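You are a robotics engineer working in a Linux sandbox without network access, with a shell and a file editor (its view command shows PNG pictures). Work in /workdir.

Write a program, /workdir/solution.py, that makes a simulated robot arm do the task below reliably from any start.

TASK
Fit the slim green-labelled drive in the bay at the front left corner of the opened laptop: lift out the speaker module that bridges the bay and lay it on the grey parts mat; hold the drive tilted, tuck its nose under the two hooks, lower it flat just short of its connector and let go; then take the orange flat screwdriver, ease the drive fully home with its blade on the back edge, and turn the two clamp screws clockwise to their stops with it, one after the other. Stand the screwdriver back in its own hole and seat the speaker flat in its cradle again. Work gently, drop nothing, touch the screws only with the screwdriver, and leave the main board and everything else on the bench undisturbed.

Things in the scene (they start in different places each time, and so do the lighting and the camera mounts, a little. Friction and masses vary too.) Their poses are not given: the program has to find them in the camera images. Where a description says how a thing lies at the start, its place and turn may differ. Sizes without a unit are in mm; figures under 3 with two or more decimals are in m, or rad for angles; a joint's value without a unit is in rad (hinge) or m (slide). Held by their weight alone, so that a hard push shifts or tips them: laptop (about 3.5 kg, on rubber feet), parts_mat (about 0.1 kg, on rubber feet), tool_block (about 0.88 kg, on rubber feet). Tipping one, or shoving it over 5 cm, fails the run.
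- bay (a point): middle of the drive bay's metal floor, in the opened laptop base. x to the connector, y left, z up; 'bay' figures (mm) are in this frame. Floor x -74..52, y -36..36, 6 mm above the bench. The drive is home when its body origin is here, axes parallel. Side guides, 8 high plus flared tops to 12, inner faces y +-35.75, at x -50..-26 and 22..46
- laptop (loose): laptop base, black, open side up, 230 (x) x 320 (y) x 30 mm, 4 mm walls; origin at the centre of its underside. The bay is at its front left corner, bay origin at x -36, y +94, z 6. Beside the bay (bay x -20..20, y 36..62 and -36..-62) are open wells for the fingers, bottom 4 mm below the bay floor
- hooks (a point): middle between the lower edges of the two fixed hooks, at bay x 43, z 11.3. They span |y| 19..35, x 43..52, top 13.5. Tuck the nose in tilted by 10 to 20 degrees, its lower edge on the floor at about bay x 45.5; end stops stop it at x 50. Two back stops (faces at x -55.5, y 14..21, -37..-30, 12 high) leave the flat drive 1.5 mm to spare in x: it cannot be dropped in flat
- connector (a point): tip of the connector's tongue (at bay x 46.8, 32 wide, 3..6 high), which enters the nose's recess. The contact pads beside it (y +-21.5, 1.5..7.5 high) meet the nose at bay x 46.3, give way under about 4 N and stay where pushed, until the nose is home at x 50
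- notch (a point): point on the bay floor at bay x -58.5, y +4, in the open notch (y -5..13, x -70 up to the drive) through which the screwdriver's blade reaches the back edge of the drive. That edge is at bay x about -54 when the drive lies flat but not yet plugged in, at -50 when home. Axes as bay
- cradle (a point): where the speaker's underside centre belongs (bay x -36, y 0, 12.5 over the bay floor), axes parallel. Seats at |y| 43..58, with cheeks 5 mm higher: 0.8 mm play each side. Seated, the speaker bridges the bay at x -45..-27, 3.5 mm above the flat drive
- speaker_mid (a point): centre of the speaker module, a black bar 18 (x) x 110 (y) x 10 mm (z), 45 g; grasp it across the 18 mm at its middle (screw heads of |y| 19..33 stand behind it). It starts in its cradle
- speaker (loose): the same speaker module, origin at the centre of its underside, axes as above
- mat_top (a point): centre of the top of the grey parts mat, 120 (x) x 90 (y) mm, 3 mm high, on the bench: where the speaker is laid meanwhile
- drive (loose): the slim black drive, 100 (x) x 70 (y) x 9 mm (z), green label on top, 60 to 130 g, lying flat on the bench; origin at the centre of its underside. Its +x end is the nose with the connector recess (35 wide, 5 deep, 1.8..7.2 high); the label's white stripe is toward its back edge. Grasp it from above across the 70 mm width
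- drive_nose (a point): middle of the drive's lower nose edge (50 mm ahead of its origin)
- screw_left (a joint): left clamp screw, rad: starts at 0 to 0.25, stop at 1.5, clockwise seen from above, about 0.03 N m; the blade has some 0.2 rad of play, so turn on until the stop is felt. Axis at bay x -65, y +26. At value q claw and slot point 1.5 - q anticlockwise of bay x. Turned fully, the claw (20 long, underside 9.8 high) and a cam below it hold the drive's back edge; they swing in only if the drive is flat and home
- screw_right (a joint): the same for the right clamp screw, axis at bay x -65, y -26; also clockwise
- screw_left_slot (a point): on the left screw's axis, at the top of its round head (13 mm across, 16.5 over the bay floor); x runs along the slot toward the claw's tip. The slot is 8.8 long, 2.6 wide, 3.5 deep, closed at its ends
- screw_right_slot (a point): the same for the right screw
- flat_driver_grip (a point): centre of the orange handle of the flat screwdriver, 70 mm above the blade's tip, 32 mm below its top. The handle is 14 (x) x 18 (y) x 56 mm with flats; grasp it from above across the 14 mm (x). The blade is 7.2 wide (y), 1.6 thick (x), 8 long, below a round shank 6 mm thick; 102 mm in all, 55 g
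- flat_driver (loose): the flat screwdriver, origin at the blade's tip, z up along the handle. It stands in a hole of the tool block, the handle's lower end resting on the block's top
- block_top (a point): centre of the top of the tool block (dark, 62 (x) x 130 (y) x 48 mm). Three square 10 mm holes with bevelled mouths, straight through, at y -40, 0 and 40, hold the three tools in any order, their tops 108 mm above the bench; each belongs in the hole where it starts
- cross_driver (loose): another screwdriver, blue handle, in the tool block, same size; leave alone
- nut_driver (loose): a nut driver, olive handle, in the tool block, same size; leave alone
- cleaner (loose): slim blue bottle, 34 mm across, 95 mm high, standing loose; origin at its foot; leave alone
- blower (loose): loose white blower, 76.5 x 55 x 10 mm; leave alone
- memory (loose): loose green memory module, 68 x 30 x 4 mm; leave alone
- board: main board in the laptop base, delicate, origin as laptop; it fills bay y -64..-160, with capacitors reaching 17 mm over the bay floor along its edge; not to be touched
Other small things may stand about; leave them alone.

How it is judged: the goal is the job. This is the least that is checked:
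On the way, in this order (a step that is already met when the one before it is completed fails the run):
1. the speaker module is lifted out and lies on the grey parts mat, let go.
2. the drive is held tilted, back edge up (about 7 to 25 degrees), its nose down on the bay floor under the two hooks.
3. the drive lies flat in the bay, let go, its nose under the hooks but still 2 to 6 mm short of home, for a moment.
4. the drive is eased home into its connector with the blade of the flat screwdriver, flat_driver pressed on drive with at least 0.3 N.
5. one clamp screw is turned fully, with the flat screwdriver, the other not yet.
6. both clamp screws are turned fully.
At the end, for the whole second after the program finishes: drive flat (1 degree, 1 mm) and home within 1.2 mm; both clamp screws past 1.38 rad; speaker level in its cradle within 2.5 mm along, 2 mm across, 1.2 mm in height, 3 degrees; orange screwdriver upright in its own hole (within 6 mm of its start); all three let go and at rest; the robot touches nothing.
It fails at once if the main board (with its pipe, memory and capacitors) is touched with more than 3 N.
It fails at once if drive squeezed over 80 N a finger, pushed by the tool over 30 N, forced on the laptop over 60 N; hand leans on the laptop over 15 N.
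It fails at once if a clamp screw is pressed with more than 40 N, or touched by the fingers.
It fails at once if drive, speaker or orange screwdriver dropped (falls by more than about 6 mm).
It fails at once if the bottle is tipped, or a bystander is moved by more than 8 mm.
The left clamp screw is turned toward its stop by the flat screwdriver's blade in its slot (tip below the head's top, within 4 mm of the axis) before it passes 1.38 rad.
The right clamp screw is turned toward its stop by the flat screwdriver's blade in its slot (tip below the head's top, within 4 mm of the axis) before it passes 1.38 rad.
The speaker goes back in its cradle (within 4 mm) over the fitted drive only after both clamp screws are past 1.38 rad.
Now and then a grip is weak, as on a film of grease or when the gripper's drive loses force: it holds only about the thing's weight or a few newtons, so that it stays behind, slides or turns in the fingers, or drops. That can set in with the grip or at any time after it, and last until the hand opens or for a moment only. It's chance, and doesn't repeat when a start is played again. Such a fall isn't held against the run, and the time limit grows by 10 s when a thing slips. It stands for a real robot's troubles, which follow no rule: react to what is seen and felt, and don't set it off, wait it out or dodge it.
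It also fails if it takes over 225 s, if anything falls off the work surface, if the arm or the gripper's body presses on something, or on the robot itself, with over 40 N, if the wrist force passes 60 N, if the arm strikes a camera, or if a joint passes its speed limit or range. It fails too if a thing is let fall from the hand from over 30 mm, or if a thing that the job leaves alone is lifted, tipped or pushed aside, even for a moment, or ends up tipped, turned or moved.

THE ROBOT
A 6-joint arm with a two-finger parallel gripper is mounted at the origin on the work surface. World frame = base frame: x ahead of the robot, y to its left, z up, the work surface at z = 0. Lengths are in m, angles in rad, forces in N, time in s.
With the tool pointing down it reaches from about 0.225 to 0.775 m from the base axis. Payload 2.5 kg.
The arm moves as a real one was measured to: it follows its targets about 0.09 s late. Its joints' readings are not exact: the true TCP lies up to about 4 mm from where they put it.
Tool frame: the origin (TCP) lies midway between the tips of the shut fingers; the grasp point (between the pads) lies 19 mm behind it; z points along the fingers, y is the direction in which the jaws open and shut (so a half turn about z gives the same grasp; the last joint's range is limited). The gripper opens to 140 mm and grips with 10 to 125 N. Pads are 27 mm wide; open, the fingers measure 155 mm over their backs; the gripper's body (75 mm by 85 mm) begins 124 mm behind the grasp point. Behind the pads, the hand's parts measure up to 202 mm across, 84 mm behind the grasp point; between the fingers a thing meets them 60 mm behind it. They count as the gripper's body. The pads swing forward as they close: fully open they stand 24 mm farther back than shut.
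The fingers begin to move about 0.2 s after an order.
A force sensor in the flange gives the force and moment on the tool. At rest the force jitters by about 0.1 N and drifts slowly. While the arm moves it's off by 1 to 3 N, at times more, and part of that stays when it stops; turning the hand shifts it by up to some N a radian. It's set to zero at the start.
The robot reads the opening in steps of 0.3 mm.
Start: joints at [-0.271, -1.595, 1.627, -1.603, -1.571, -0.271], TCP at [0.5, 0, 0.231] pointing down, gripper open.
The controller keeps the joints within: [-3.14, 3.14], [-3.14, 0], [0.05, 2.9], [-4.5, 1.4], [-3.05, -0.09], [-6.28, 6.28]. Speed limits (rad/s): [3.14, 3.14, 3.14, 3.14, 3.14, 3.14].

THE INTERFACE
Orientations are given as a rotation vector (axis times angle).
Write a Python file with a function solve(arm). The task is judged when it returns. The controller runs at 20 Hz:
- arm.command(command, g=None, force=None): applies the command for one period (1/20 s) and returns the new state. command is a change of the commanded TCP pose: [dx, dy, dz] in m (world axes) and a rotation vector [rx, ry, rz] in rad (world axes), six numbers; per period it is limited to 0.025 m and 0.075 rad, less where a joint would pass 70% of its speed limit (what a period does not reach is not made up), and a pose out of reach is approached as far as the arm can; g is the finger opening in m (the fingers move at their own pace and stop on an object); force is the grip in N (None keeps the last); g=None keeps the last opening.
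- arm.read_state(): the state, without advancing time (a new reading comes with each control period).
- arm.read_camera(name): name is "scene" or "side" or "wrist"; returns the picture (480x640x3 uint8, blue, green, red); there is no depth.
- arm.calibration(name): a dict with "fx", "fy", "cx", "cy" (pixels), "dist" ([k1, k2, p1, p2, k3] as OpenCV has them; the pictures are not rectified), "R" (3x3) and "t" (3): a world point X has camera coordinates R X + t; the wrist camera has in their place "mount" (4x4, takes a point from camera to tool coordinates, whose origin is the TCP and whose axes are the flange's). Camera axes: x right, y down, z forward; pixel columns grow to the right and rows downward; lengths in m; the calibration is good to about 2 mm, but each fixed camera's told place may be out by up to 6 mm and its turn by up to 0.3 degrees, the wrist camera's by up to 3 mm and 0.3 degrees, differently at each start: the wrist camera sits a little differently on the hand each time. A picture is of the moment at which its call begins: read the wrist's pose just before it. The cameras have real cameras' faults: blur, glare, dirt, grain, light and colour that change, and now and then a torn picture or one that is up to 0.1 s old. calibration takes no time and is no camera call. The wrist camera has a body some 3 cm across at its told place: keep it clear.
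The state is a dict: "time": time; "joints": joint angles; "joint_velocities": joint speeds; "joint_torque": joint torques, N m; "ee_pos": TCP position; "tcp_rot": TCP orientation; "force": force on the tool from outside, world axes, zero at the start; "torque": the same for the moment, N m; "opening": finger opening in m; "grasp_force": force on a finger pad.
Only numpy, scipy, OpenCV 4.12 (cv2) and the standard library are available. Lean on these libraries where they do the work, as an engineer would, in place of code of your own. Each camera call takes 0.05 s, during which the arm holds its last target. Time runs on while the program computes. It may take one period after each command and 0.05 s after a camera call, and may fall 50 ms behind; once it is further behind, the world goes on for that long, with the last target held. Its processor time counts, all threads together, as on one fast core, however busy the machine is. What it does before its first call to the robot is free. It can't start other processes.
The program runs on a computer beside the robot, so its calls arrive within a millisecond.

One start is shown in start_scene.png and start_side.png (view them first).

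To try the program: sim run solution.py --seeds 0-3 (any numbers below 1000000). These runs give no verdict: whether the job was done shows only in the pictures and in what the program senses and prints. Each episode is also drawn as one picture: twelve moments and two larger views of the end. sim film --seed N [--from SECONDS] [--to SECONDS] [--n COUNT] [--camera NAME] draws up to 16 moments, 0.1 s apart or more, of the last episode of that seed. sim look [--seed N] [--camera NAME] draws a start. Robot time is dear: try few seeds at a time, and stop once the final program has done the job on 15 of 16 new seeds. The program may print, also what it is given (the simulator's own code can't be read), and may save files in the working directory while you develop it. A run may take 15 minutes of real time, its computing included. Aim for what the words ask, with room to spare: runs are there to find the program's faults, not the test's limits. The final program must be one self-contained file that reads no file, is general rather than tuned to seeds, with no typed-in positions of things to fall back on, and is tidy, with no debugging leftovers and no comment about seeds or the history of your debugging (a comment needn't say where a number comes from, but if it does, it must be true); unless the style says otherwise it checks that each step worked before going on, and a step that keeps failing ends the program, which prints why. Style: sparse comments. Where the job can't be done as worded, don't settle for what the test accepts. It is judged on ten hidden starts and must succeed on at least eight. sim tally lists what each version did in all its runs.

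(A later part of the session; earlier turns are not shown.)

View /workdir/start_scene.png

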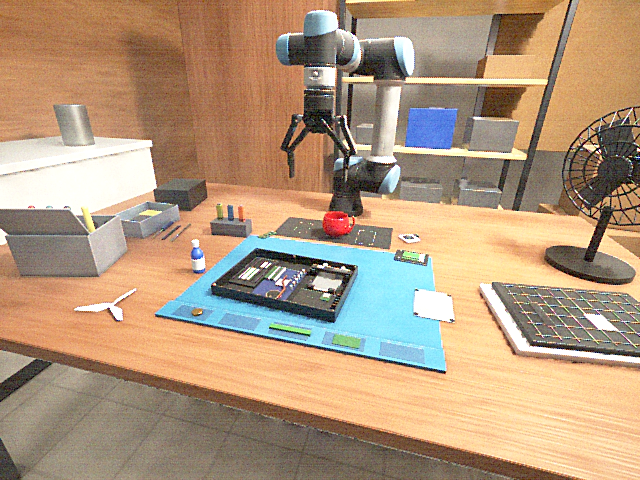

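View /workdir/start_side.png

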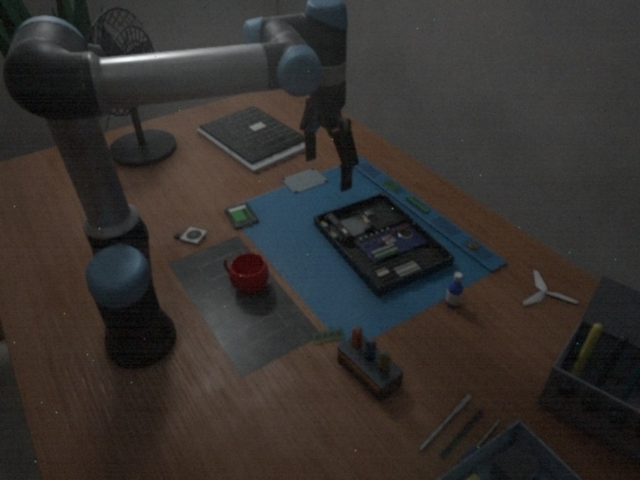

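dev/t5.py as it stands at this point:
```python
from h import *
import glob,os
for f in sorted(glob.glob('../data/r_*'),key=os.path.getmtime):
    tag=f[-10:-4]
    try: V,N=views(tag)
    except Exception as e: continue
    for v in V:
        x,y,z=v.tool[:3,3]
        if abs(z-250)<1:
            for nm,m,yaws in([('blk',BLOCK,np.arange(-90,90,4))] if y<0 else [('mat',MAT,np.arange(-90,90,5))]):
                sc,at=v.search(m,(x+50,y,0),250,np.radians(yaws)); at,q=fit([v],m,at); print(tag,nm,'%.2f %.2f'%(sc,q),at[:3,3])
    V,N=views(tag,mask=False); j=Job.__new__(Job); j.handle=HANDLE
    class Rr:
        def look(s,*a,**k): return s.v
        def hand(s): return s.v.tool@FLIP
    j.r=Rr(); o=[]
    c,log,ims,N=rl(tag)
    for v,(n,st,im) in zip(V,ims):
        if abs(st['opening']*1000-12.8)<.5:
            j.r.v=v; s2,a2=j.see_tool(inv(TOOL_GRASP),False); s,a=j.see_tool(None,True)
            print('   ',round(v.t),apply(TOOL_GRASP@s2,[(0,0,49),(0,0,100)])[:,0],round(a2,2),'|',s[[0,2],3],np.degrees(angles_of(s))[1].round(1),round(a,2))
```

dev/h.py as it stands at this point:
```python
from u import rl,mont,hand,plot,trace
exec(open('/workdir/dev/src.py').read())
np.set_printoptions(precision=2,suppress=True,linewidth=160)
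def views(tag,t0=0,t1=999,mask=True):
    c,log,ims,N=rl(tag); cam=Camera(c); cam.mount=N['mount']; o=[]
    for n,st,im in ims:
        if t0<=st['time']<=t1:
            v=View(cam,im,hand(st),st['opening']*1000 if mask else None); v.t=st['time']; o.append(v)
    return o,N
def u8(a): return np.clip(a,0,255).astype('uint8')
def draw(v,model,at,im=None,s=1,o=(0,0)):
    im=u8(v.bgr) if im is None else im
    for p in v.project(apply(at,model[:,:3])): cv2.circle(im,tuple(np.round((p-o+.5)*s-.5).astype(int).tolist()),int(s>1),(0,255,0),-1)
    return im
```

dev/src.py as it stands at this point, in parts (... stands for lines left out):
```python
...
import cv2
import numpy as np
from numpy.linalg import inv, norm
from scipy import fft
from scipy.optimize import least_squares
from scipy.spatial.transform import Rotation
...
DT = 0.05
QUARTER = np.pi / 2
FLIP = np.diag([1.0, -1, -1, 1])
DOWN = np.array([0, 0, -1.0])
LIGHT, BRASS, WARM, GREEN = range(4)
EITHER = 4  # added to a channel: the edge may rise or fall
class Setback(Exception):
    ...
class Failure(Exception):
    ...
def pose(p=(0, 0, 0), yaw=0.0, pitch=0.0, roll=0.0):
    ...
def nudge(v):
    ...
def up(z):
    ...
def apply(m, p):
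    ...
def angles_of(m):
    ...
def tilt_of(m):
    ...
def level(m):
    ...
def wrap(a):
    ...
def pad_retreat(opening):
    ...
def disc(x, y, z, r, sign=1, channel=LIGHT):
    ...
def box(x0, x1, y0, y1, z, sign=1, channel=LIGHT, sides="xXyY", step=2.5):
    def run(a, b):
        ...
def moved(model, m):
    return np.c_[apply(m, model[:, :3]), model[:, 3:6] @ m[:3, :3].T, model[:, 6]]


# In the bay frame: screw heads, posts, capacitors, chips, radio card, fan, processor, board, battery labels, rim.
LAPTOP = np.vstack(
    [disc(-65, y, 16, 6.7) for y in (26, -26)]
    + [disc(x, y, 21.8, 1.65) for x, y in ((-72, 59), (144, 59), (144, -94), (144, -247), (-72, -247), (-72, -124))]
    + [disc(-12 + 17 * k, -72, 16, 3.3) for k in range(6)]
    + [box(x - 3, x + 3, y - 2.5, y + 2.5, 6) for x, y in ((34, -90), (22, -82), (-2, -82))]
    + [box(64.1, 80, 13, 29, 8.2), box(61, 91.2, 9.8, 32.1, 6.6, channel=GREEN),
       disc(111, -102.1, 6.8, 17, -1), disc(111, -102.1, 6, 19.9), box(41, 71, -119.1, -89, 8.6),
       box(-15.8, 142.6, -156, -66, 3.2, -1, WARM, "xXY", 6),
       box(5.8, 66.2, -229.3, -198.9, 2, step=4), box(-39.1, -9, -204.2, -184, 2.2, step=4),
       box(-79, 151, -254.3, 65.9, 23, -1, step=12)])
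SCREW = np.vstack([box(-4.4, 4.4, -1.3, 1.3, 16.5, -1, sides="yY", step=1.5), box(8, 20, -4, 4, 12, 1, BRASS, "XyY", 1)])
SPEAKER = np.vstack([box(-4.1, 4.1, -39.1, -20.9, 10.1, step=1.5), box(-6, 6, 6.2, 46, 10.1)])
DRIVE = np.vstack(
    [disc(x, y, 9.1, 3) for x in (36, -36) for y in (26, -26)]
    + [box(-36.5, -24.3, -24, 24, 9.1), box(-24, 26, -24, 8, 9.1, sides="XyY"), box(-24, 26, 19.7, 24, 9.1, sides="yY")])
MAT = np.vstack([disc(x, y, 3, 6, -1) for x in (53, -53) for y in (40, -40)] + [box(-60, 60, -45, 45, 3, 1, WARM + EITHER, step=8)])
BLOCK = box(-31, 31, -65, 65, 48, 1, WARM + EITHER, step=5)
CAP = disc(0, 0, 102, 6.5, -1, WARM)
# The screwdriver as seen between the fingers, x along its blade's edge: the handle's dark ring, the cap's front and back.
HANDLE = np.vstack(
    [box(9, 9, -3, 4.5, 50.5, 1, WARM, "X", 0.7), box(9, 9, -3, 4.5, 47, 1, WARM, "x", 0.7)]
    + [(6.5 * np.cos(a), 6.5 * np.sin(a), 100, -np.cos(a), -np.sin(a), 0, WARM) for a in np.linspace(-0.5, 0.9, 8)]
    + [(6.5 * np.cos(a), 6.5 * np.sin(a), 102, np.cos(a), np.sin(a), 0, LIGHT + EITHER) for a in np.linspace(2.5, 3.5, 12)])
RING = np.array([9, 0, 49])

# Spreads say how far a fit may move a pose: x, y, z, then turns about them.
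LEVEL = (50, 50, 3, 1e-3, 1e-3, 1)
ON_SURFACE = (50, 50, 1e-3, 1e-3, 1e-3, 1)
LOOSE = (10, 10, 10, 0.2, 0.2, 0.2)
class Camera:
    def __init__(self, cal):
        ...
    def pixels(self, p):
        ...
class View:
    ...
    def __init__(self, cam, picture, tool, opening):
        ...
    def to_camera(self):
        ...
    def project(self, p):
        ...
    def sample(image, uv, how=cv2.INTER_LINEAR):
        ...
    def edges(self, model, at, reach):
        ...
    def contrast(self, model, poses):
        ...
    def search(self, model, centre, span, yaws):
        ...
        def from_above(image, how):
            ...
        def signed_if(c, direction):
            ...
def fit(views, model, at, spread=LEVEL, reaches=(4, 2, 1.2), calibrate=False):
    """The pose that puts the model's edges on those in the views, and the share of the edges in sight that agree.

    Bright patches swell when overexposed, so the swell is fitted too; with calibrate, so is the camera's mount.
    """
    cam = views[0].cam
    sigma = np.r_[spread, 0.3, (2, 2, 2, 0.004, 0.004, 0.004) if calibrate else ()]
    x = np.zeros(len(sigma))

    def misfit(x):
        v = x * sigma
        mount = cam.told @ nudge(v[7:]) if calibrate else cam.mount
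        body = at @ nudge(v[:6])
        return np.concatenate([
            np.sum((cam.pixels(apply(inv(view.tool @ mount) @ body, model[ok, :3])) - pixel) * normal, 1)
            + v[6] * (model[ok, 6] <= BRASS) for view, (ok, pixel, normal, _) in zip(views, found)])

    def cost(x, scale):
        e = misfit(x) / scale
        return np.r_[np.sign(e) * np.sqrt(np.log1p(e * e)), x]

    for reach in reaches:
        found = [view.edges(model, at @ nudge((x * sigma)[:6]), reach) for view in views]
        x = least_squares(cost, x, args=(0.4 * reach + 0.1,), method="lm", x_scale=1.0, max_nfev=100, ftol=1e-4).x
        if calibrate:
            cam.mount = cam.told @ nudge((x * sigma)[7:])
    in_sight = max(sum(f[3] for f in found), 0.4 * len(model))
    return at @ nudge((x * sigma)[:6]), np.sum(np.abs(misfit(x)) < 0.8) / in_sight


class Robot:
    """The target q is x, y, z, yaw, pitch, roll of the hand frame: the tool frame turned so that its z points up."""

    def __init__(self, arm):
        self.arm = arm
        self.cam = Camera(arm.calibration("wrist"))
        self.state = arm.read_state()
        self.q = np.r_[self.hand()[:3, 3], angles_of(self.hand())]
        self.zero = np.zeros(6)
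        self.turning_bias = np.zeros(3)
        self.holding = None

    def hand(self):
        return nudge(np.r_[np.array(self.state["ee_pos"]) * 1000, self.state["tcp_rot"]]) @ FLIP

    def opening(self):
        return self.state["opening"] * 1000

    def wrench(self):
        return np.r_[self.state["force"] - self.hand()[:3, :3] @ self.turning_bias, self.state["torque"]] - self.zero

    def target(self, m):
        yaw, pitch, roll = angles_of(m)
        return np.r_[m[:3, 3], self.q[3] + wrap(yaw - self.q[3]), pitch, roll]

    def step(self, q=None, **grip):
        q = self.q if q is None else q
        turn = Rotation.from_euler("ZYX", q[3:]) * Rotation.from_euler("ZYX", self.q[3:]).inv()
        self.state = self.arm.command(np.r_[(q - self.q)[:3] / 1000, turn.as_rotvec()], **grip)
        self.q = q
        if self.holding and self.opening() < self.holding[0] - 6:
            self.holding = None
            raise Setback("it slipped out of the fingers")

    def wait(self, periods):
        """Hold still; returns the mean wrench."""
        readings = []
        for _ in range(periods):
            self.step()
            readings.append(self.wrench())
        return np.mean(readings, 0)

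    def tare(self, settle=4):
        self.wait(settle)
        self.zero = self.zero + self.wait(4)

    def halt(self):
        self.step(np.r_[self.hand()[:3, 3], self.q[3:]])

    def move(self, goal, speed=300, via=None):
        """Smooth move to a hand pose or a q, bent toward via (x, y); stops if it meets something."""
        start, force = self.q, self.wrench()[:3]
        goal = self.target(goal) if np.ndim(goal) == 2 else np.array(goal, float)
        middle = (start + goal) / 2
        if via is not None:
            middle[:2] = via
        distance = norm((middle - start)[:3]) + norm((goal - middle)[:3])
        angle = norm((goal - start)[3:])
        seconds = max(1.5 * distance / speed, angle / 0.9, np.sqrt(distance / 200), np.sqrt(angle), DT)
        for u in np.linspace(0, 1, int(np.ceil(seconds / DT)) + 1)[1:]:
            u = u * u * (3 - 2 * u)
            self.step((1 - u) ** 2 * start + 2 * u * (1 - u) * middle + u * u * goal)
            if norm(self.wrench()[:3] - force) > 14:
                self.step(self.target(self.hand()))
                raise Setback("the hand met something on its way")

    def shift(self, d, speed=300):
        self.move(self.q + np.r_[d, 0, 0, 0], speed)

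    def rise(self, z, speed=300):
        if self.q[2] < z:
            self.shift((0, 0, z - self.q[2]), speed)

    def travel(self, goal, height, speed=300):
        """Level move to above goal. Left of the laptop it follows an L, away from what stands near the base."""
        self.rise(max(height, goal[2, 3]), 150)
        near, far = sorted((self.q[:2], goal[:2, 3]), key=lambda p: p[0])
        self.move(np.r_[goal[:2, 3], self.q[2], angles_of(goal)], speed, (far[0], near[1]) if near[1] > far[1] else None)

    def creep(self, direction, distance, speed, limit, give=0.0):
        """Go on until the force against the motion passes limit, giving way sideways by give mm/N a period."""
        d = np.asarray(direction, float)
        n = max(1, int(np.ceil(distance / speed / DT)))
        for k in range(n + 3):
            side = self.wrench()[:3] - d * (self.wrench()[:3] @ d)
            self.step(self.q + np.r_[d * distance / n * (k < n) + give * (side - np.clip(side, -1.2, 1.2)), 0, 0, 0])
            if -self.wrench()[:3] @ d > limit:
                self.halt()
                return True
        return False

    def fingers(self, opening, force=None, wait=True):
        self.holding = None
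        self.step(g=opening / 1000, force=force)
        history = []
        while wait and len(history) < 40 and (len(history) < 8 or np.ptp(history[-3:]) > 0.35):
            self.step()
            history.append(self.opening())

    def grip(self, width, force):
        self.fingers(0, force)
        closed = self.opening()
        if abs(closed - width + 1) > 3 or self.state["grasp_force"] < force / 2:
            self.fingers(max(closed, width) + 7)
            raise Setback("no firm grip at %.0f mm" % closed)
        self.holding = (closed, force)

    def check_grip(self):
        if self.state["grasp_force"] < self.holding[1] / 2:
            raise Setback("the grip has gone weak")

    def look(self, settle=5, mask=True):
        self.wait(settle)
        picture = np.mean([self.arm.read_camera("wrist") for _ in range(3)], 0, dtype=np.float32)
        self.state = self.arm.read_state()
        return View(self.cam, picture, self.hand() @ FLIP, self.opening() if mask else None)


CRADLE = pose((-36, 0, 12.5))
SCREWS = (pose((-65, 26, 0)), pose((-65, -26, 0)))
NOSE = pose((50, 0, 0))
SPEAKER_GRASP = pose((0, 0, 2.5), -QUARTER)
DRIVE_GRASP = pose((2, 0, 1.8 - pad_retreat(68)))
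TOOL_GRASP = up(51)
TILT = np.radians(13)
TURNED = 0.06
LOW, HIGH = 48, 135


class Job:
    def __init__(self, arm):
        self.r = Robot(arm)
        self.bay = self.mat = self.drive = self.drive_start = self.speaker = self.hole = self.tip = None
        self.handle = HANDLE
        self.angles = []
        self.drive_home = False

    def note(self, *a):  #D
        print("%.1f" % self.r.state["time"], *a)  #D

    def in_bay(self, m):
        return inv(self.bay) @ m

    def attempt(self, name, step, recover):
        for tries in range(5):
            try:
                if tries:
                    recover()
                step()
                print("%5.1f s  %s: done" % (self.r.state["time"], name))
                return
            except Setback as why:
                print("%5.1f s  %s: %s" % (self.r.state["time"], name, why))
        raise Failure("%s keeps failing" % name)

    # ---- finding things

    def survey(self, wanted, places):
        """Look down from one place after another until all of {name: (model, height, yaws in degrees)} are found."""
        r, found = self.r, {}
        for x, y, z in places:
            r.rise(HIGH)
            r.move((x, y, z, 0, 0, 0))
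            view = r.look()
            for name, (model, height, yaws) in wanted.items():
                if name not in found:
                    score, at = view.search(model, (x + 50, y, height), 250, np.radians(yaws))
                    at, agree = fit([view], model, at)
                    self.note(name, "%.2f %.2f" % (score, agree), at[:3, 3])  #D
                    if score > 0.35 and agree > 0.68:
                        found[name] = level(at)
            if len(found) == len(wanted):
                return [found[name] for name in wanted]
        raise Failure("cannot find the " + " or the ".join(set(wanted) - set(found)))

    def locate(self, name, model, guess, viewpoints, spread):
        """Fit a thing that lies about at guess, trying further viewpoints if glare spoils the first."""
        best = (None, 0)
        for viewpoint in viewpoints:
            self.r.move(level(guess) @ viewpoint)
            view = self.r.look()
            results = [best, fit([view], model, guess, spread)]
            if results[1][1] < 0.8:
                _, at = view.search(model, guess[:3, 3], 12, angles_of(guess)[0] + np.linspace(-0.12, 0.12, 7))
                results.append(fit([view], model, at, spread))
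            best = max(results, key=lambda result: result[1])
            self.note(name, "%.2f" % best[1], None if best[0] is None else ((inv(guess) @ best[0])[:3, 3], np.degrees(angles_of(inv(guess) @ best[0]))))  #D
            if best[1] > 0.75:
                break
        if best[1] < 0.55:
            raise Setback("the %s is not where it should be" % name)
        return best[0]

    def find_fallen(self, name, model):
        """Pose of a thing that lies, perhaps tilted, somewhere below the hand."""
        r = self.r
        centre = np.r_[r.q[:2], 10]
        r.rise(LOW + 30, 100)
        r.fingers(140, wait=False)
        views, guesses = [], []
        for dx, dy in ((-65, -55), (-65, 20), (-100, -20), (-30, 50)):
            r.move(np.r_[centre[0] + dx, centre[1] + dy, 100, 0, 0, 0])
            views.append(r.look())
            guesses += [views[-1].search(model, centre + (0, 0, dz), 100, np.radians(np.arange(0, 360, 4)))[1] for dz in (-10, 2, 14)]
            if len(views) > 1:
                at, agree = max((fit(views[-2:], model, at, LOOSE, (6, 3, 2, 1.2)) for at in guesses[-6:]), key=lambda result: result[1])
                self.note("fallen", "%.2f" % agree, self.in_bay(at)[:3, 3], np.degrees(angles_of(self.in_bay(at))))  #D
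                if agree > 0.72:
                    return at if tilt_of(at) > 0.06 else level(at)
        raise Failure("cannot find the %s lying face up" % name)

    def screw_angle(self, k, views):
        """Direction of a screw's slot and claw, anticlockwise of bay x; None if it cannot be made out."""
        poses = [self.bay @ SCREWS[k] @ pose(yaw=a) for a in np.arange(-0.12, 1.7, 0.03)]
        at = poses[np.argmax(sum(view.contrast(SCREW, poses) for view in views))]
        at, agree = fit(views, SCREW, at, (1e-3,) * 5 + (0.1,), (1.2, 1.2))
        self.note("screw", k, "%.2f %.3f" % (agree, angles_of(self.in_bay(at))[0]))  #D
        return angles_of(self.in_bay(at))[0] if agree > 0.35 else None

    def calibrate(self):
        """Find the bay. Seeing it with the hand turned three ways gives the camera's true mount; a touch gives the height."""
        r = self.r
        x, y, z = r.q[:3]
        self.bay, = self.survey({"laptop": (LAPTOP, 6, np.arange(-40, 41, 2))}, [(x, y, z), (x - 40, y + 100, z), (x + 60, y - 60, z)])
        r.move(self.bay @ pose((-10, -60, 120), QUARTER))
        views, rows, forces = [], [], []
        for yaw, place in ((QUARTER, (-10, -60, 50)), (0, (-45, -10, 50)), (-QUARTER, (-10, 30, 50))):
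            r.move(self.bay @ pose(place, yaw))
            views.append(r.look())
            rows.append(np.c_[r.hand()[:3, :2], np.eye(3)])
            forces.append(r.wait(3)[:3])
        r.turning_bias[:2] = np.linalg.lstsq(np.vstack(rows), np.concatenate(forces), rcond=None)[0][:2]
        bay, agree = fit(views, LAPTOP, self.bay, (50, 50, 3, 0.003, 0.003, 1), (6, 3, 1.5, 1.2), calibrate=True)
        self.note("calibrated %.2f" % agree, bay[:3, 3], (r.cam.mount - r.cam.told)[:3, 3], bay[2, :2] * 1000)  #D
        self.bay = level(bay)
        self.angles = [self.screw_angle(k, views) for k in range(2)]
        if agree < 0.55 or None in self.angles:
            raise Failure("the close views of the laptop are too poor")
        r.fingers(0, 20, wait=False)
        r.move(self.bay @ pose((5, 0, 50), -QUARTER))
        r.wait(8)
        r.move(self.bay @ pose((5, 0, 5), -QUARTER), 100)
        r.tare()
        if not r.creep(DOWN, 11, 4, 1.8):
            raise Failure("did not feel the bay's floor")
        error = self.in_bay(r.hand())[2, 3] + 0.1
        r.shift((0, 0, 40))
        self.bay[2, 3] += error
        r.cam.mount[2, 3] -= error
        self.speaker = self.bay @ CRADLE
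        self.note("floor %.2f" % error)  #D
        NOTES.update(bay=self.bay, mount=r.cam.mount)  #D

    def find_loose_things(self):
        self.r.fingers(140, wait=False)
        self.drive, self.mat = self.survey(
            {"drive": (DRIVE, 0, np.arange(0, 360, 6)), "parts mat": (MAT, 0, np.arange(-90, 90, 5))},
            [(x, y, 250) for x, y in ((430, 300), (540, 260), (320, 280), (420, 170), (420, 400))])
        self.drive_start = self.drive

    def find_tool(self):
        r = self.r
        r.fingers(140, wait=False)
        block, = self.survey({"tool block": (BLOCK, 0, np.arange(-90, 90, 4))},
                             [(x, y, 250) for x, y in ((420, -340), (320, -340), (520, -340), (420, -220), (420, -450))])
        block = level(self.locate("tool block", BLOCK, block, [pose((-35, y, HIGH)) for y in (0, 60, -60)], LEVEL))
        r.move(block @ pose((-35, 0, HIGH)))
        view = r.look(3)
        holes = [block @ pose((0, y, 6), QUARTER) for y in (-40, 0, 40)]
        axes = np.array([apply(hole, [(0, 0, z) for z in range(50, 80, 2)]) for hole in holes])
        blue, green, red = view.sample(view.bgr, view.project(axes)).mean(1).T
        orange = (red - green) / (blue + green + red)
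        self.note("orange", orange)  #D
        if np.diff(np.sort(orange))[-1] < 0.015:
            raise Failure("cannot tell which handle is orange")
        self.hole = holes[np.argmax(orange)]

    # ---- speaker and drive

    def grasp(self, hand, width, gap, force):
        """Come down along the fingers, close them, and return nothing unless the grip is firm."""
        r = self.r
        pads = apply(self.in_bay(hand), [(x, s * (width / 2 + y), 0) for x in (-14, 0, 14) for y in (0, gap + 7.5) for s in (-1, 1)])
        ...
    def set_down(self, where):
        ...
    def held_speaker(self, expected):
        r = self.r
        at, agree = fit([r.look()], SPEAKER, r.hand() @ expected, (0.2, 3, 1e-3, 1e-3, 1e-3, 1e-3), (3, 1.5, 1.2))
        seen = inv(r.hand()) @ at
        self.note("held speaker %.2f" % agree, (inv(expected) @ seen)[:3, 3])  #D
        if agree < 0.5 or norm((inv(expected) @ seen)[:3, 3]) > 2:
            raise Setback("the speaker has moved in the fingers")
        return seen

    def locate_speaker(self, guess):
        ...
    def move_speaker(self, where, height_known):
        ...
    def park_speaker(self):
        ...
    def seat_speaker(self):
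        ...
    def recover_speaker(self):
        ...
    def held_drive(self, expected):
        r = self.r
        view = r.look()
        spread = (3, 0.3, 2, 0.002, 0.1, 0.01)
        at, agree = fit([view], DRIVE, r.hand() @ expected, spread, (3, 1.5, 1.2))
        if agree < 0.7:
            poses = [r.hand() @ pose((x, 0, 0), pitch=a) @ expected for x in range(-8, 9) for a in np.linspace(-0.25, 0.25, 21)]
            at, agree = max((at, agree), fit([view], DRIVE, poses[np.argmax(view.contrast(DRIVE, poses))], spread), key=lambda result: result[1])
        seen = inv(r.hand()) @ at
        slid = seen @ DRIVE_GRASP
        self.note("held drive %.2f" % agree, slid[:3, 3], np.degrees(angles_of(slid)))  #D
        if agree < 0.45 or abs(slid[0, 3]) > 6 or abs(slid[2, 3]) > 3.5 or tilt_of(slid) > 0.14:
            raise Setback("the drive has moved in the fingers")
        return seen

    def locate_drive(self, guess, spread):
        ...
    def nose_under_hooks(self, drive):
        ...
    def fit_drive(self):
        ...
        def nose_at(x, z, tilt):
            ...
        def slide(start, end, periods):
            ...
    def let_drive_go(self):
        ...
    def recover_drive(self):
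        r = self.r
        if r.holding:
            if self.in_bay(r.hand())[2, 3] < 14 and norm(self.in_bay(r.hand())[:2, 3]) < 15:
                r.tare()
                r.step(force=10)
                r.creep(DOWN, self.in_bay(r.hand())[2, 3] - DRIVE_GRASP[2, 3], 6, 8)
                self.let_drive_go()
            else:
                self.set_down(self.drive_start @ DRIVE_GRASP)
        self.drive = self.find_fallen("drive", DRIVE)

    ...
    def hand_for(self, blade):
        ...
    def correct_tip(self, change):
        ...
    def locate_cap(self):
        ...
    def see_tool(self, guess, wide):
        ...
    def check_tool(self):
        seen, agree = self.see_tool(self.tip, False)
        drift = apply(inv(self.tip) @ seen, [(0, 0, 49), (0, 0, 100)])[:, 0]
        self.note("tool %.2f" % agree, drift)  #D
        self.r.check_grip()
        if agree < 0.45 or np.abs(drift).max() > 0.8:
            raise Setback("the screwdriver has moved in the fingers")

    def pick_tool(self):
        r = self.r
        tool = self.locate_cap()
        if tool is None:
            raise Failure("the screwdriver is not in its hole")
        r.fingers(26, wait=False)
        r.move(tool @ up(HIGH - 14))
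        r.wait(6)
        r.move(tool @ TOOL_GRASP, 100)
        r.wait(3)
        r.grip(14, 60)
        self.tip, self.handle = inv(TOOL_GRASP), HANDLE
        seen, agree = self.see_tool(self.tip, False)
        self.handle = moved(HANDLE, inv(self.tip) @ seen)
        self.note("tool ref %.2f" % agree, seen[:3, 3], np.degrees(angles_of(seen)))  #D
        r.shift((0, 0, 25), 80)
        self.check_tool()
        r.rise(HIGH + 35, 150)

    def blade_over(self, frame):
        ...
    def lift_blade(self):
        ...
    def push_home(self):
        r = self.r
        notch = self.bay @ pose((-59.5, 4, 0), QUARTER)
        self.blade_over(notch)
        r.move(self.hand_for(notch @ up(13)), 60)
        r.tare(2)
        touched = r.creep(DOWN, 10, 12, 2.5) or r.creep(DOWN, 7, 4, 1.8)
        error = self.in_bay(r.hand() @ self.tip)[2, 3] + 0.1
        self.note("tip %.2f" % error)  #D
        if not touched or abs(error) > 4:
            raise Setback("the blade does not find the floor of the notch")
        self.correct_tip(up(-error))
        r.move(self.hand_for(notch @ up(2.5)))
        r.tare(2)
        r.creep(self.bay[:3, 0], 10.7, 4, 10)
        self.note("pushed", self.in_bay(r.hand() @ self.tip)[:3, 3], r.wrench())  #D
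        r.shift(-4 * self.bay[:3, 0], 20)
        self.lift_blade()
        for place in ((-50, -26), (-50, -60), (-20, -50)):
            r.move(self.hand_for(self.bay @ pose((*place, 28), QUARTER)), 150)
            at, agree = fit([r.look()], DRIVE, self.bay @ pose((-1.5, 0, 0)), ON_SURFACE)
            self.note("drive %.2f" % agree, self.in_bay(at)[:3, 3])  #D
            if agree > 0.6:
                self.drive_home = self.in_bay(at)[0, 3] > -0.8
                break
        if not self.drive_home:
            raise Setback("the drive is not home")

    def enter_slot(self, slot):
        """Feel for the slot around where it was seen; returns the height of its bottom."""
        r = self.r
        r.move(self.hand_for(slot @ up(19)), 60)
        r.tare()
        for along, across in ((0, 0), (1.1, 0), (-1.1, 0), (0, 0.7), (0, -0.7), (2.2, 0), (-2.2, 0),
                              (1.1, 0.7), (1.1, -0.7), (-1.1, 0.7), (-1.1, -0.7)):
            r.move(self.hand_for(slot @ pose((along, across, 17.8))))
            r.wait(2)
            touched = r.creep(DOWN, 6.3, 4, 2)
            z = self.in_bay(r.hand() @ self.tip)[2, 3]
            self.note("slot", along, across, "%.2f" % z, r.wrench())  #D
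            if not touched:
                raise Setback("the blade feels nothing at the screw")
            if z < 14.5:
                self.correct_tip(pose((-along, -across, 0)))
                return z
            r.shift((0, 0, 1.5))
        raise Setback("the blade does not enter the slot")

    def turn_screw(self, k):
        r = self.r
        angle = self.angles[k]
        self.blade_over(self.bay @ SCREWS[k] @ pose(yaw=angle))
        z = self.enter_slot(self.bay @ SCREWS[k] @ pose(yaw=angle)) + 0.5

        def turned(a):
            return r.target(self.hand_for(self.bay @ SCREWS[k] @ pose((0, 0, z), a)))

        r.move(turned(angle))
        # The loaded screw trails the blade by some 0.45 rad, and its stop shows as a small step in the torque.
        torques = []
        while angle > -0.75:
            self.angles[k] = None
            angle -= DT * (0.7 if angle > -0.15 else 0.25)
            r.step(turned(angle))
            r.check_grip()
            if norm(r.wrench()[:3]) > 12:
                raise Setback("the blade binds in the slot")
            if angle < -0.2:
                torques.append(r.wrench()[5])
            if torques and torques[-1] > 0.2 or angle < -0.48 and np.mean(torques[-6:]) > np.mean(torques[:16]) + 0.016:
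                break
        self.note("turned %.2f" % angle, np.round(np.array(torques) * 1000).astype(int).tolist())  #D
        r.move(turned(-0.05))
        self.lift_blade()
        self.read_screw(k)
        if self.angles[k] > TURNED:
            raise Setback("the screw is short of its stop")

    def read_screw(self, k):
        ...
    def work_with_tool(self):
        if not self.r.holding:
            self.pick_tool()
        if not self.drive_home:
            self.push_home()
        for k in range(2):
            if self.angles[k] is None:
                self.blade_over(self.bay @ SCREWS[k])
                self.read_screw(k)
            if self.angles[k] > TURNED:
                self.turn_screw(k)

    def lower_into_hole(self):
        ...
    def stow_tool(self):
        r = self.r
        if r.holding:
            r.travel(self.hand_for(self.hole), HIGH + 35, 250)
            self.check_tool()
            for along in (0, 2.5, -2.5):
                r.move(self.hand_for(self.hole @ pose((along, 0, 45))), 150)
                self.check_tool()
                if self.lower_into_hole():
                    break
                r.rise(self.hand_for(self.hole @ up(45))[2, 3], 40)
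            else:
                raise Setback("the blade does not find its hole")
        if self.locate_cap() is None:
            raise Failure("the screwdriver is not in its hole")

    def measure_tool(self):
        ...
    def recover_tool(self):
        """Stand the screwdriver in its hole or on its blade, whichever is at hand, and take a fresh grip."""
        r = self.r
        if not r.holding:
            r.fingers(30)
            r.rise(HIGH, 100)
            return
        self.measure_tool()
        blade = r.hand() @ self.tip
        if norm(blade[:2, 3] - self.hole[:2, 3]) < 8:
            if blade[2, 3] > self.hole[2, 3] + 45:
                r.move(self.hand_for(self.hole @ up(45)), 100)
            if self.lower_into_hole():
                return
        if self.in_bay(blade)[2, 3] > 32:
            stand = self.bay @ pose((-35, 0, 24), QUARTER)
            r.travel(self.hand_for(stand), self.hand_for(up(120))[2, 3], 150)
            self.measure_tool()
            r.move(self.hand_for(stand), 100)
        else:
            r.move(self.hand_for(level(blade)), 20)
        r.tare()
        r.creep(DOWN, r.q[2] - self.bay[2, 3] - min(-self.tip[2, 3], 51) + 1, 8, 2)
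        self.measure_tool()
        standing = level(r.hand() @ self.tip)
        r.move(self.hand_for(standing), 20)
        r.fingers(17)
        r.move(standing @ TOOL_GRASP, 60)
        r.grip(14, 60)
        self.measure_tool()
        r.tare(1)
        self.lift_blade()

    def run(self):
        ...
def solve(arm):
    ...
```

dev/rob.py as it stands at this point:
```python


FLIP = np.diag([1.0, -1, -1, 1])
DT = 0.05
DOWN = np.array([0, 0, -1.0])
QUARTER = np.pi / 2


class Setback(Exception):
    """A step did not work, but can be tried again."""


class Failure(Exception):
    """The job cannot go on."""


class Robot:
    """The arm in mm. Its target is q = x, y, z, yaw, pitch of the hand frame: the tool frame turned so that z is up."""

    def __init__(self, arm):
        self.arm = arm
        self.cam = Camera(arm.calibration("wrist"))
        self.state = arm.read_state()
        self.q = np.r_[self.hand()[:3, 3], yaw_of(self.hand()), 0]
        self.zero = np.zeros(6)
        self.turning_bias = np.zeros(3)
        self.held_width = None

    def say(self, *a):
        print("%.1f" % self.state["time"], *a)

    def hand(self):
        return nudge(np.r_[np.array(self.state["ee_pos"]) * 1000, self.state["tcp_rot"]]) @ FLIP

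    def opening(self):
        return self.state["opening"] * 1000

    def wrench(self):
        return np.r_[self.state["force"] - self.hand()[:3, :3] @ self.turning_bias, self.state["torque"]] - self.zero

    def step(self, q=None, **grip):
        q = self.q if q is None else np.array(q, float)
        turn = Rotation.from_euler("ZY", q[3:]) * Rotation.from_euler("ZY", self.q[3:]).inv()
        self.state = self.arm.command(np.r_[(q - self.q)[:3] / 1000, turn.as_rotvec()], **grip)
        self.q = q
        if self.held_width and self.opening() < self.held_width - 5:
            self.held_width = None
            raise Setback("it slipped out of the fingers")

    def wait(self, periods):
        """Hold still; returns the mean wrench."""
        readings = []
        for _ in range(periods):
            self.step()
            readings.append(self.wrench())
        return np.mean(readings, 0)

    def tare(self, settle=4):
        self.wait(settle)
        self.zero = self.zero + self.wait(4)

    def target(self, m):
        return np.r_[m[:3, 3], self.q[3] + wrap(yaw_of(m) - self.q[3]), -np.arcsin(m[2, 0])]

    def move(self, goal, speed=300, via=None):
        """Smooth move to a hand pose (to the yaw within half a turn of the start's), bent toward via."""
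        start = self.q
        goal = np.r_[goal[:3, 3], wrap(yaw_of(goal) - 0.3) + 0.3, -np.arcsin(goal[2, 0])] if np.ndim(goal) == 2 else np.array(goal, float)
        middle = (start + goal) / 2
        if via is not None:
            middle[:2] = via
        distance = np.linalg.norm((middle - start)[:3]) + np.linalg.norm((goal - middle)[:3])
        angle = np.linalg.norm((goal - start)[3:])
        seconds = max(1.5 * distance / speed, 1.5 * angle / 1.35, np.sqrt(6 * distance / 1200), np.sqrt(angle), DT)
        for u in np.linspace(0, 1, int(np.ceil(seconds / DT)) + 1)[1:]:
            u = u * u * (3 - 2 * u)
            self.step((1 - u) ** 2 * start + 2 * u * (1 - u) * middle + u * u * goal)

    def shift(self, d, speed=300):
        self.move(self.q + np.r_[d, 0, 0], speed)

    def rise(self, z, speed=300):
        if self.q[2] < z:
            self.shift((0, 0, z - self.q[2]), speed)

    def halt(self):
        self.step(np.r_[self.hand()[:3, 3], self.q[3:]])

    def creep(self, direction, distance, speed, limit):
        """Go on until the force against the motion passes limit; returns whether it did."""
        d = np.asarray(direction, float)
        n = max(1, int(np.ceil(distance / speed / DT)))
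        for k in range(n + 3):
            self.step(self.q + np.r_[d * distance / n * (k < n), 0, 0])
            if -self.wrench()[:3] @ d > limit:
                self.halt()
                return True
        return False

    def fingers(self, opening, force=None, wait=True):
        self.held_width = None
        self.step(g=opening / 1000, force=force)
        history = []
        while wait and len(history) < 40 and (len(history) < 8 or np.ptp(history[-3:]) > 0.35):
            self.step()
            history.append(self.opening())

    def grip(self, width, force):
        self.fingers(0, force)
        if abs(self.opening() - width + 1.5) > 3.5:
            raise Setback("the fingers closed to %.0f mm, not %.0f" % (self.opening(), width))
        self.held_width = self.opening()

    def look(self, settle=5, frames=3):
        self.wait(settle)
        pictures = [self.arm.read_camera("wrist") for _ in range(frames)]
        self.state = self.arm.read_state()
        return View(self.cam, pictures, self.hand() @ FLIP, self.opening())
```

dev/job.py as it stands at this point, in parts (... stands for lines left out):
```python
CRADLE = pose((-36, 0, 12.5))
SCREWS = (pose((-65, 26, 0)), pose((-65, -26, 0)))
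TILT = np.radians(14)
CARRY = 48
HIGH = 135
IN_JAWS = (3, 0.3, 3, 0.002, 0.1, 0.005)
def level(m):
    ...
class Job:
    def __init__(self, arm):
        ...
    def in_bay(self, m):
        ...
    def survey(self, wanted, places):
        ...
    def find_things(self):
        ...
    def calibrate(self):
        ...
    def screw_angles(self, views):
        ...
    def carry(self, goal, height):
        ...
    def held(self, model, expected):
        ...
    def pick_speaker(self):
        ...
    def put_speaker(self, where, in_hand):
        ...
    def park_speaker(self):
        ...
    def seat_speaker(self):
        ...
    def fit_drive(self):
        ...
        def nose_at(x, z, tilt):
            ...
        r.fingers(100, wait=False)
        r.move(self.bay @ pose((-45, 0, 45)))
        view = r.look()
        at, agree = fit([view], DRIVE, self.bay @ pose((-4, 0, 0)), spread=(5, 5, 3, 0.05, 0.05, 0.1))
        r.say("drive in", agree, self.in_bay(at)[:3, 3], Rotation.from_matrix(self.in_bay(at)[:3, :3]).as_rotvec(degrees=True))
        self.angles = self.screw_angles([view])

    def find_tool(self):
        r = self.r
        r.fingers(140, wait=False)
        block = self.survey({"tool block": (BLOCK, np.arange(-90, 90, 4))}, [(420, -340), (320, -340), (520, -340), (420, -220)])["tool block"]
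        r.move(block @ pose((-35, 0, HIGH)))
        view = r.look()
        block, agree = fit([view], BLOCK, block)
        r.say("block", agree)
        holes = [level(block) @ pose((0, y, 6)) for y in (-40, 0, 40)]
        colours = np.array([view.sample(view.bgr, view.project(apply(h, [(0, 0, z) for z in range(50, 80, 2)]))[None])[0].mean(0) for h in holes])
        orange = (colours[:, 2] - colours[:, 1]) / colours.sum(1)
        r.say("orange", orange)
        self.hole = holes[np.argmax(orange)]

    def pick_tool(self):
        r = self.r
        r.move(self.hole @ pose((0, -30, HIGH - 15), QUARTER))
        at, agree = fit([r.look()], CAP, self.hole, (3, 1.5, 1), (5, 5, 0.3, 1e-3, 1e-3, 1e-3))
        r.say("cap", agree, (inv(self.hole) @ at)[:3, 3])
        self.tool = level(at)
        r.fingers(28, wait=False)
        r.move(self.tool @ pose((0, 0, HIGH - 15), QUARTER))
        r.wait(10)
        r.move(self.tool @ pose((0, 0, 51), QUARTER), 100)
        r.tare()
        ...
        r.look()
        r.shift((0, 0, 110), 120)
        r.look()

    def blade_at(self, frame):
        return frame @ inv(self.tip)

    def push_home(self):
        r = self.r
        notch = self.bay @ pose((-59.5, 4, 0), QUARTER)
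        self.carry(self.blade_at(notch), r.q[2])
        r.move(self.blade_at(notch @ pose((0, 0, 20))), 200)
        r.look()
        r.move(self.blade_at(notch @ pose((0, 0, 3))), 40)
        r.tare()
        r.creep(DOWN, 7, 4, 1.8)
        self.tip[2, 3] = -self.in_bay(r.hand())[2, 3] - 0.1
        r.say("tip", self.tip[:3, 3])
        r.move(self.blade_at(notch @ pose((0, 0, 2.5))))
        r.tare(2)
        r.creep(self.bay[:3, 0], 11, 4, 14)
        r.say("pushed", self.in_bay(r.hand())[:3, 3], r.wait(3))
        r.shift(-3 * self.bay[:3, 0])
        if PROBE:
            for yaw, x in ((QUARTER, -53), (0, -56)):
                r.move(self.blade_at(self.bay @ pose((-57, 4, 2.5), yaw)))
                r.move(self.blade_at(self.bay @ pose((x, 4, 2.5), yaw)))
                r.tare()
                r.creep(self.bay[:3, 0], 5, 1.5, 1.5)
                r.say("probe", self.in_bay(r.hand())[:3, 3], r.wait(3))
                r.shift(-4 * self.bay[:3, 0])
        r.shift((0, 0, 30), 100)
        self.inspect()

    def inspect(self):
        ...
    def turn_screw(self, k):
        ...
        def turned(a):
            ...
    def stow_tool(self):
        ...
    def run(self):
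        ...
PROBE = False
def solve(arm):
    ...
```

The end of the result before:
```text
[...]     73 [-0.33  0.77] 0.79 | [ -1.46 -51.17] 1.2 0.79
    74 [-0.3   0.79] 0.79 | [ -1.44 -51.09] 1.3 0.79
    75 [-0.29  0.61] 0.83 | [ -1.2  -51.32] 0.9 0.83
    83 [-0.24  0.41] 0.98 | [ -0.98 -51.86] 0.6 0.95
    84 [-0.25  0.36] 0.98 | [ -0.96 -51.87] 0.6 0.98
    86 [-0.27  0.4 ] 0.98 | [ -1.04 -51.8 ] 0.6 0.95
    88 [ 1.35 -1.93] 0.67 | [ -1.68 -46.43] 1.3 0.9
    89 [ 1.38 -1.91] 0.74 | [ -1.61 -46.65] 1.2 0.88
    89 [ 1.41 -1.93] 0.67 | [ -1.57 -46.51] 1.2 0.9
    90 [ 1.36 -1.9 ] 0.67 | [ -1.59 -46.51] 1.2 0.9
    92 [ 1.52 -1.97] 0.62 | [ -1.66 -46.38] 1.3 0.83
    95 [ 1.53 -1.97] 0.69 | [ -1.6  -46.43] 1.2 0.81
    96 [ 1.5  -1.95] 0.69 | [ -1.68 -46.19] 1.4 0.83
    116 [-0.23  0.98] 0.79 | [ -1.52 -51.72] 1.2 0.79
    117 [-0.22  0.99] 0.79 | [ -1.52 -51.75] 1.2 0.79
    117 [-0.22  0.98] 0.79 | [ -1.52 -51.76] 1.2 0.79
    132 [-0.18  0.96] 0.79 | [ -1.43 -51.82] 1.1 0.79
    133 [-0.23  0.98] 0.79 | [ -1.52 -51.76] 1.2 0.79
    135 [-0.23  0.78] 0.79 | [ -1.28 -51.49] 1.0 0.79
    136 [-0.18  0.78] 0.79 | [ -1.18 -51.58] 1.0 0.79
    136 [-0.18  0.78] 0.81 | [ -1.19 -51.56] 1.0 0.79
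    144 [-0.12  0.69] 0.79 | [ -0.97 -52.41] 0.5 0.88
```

```bash
cd /workdir/dev; python3 - <<'E'
exec(open('ed.py').read())
R('50.5, 1, WARM, "X", 0.7), box(9, 9, -3, 4.5, 47, 1, WARM,','50.5, 1, BRASS, "X", 0.7), box(9, 9, -3, 4.5, 47, 1, BRASS,')
R('''class Failure(''','''class Slip(Setback):
    """The grip cannot be trusted."""


class Failure(''')
for m in ('"it slipped out','"the grip has gone','"the screwdriver has moved','"the blade feels nothing','"the speaker has moved','"the drive has moved','"the blade does not find the floor'): R('Setback('+m,'Slip('+m)
between("    def attempt(","    # ---- finding",'''    def attempt(self, name, step, recover):
        self.troubles = []
        while len(self.troubles) < 5:
            try:
                if self.troubles:
                    recover()
                step()
                print("%5.1f s  %s: done" % (self.r.state["time"], name))
                return
            except Setback as why:
                print("%5.1f s  %s: %s" % (self.r.state["time"], name, why))
                self.troubles.append(why)
        raise Failure("%s keeps failing" % name)

''')
R("        self.angles = []\n        self.drive_home = False","        self.angles, self.troubles = [], []\n        self.drive_home = self.regripped = False")
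between("    def find_tool(","    # ---- speaker and",'''    def find_tool(self):
        r = self.r
        r.fingers(140, wait=False)
        block, = self.survey({"tool block": (BLOCK, 0, np.arange(-90, 90, 4))},
                             [(x, y, 250) for x, y in ((430, -340), (530, -340), (330, -340), (430, -220), (430, -450))])
        for y in (0, 30, -30):
            r.move(block @ pose((-35, y, HIGH)))
            view = r.look()
            at, agree = fit([view], BLOCK, block)
            holes = [level(at) @ pose((0, y, 6), QUARTER) for y in (-40, 0, 40)]
            axes = np.array([apply(hole, [(0, 0, z) for z in range(50, 80, 2)]) for hole in holes])
            blue, green, red = view.sample(view.bgr, view.project(axes)).mean(1).T
            orange = (red - green) / (blue + green + red)
            self.note("block %.2f orange" % agree, orange)  #D
            if agree > 0.65 and np.diff(np.sort(orange))[-1] > 0.02:
                self.hole = holes[np.argmax(orange)]
                return
        raise Failure("cannot make out the orange screwdriver")

''')
R("if score > 0.35 and agree > 0.68:","if score > 0.35 and agree > 0.7 and abs(at[2, 3] - height) < 9:")
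R("np.abs(drift).max() > 0.8","abs(drift[0]) > 0.7 or abs(drift[1]) > 2")
R('''        self.tip, self.handle = inv(TOOL_GRASP), HANDLE
        seen, agree = self.see_tool(self.tip, False)
        self.handle = moved(HANDLE, inv(self.tip) @ seen)
        self.note("tool ref %.2f" % agree, seen[:3, 3], np.degrees(angles_of(seen)))  #D
''','''        self.tip, self.handle, self.regripped = inv(TOOL_GRASP), HANDLE, False
        seen, agree = self.see_tool(self.tip, False)
        self.handle = moved(HANDLE, inv(self.tip) @ seen)
        self.note("tool ref %.2f" % agree, seen[:3, 3], np.degrees(angles_of(seen)))  #D
''')
between("    def push_home(","        r.move(self.hand_for(notch @ up(2.5)))",'''    def feel_notch(self):
        """Touch the floor behind the drive, to learn how far the blade reaches below the hand."""
        r = self.r
        notch = self.bay @ NOTCH
        self.blade_over(notch)
        r.move(self.hand_for(notch @ up(16)), 60)
        r.tare(2)
        touched = r.creep(DOWN, 11, 8 if self.regripped else 14, 2.5) or r.creep(DOWN, 11, 4, 1.8)
        error = self.in_bay(r.hand() @ self.tip)[2, 3] + 0.1
        self.note("tip %.2f" % error)  #D
        if not touched or abs(error) > (6 if self.regripped else 3):
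            raise Slip("the blade does not find the floor of the notch")
        change = up(-error)
        if self.regripped:
            # The camera gave only the ring's line of sight; the touch tells where on that line it is.
            sight = apply(self.tip, RING) - (FLIP @ r.cam.mount)[:3, 3]
            change[0, 3] = -error * sight[0] / sight[2]
        self.correct_tip(change)
        self.regripped = False

    def push_home(self):
        r = self.r
        notch = self.bay @ NOTCH
        self.feel_notch()
''')
R("NOSE = pose((50, 0, 0))","NOTCH = pose((-59.5, 4, 0), QUARTER)\nNOSE = pose((50, 0, 0))")
R("r.creep(self.bay[:3, 0], 10.7, 4, 10)","r.creep(self.bay[:3, 0], 11, 4, 10)")
R("TURNED = 0.06","TURNED = 0.05")
between("        torques = []\n","        self.note(\"turned",'''        torques, self.angles[k] = [], None
        while angle > (-0.9 if self.troubles else -0.68):
            angle -= DT * (0.7 if angle > -0.2 else 0.25)
            r.step(turned(angle))
            r.check_grip()
            if norm(r.wrench()[:3]) > 12:
                raise Setback("the blade binds in the slot")
            if angle < -0.25:
                torques.append(r.wrench()[5])
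                rise = np.mean(torques[-5:]) - np.mean(torques[:14])
                if rise > 0.1 or (rise > 0.018 and angle < -0.52 and not self.troubles):
                    break
''')
R('''        if not self.drive_home:
            self.push_home()
        for k''','''        if not self.drive_home:
            self.push_home()
        if self.regripped:
            self.feel_notch()
            self.lift_blade()
        for k''')
R('''        if r.holding:
            r.travel(self.hand_for(self.hole), HIGH''','''        if r.holding:
            if self.regripped:
                self.feel_notch()
                self.lift_blade()
            r.travel(self.hand_for(self.hole), HIGH''')
R('''        self.measure_tool()
        blade = r.hand() @ self.tip
''','''        if len(self.troubles) == 1 and not isinstance(self.troubles[0], Slip):
            r.wait(2)
            self.lift_blade()
            return
        self.measure_tool()
        blade = r.hand() @ self.tip
''')
R('''        self.measure_tool()
        r.tare(1)
        self.lift_blade()
''','''        self.measure_tool()
        self.regripped = True
        if tilt_of(self.tip) < 0.03:
            self.correct_tip(inv(self.tip) @ pose(apply(self.tip, RING) - RING))
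        self.lift_blade()
''')
save()
E
python3 t5.py | grep -A22 "321639 blk"; cat > t6.py <<'E'
from h import *
o=[]
for tag,ts in(('321639',(49.5,)),('409844',(57.2,)),('109833',(57.3,104.1)),('364490',(58.5,104.8))):
  for t in ts:
    v=views(tag,t-.3,t+.05)[0][0]
    h=v.tool@FLIP@pose((84,-22,-121))
    at,q=fit([v],CAP,h,(3, 3, 1e-3, 1e-3, 1e-3, 1e-3), (3, 1.5, 1.2)); print(tag,q,(inv(h)@at)[:2,3])
    a=cv2.resize(u8(v.bgr[110:170,290:350]*1.3),None,fx=8,fy=8,interpolation=cv2.INTER_CUBIC); o.append(draw(v,CAP,at,a,8,(290,110)))
mont(o,3)
E
python3 t6.py
```

View /workdir/m.png

```text
321639 blk 0.86 1.00 [ 532.77 -426.12    1.07]
    53 [0.12 1.36] 0.83 | [ -1.45 -52.73] 1.2 0.86
    60 [ 0.71 -1.46] 0.76 | [ -3.04 -45.06] 2.4 0.81
    62 [0.96 1.21] 0.6 | [  5.99 -57.46] -4.8 0.83
    64 [-0.45 -1.47] 0.67 | [ -8.25 -56.39] 6.6 0.93
    72 [0.27 1.31] 0.88 | [ -1.   -52.33] 1.0 0.88
    74 [0.26 1.18] 0.86 | [ -0.74 -52.15] 0.8 0.81
    78 [0.24 1.27] 0.98 | [ -0.93 -52.22] 0.9 0.98
    93 [0.25 1.3 ] 0.98 | [ -0.92 -52.  ] 1.0 0.98
    106 [0.25 1.3 ] 0.95 | [ -0.92 -52.01] 1.0 0.98
    119 [0.24 1.28] 0.95 | [ -0.93 -52.03] 1.0 0.98
    123 [0.27 1.17] 0.9 | [ -0.8  -52.08] 0.8 0.95
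373742 mat 0.48 0.99 [615.81 341.28   0.25]
373742 blk 0.74 0.97 [ 586.1  -353.38    1.16]
373742 blk 0.52 0.37 [ 427.07 -537.24   -1.3 ]
364490 mat 0.77 1.00 [317.7  351.78  -1.65]
364490 blk 0.78 0.96 [ 467.77 -348.46    0.96]
    61 [-0.26  0.69] 0.76 | [ -1.24 -51.61] 0.9 0.76
    62 [-0.28  0.68] 0.76 | [ -1.29 -51.66] 0.9 0.81
    66 [-0.22  0.65] 0.79 | [ -1.11 -51.58] 0.8 0.81
    67 [-0.48  0.44] 0.98 | [ -1.4  -51.15] 1.0 0.98
    74 [-0.44  0.34] 0.95 | [ -1.24 -51.2 ] 0.9 0.95
    75 [-0.32  0.31] 0.9 | [ -1.   -51.34] 0.7 0.9
321639 0.85 [0.12 0.39]
409844 0.9 [ 0.48 -0.24]
109833 0.8 [ 0.73 -0.33]
109833 0.75 [ 0.05 -0.1 ]
364490 0.8 [ 0.28 -0.26]
364490 0.8 [-0.01 -0.14]
```

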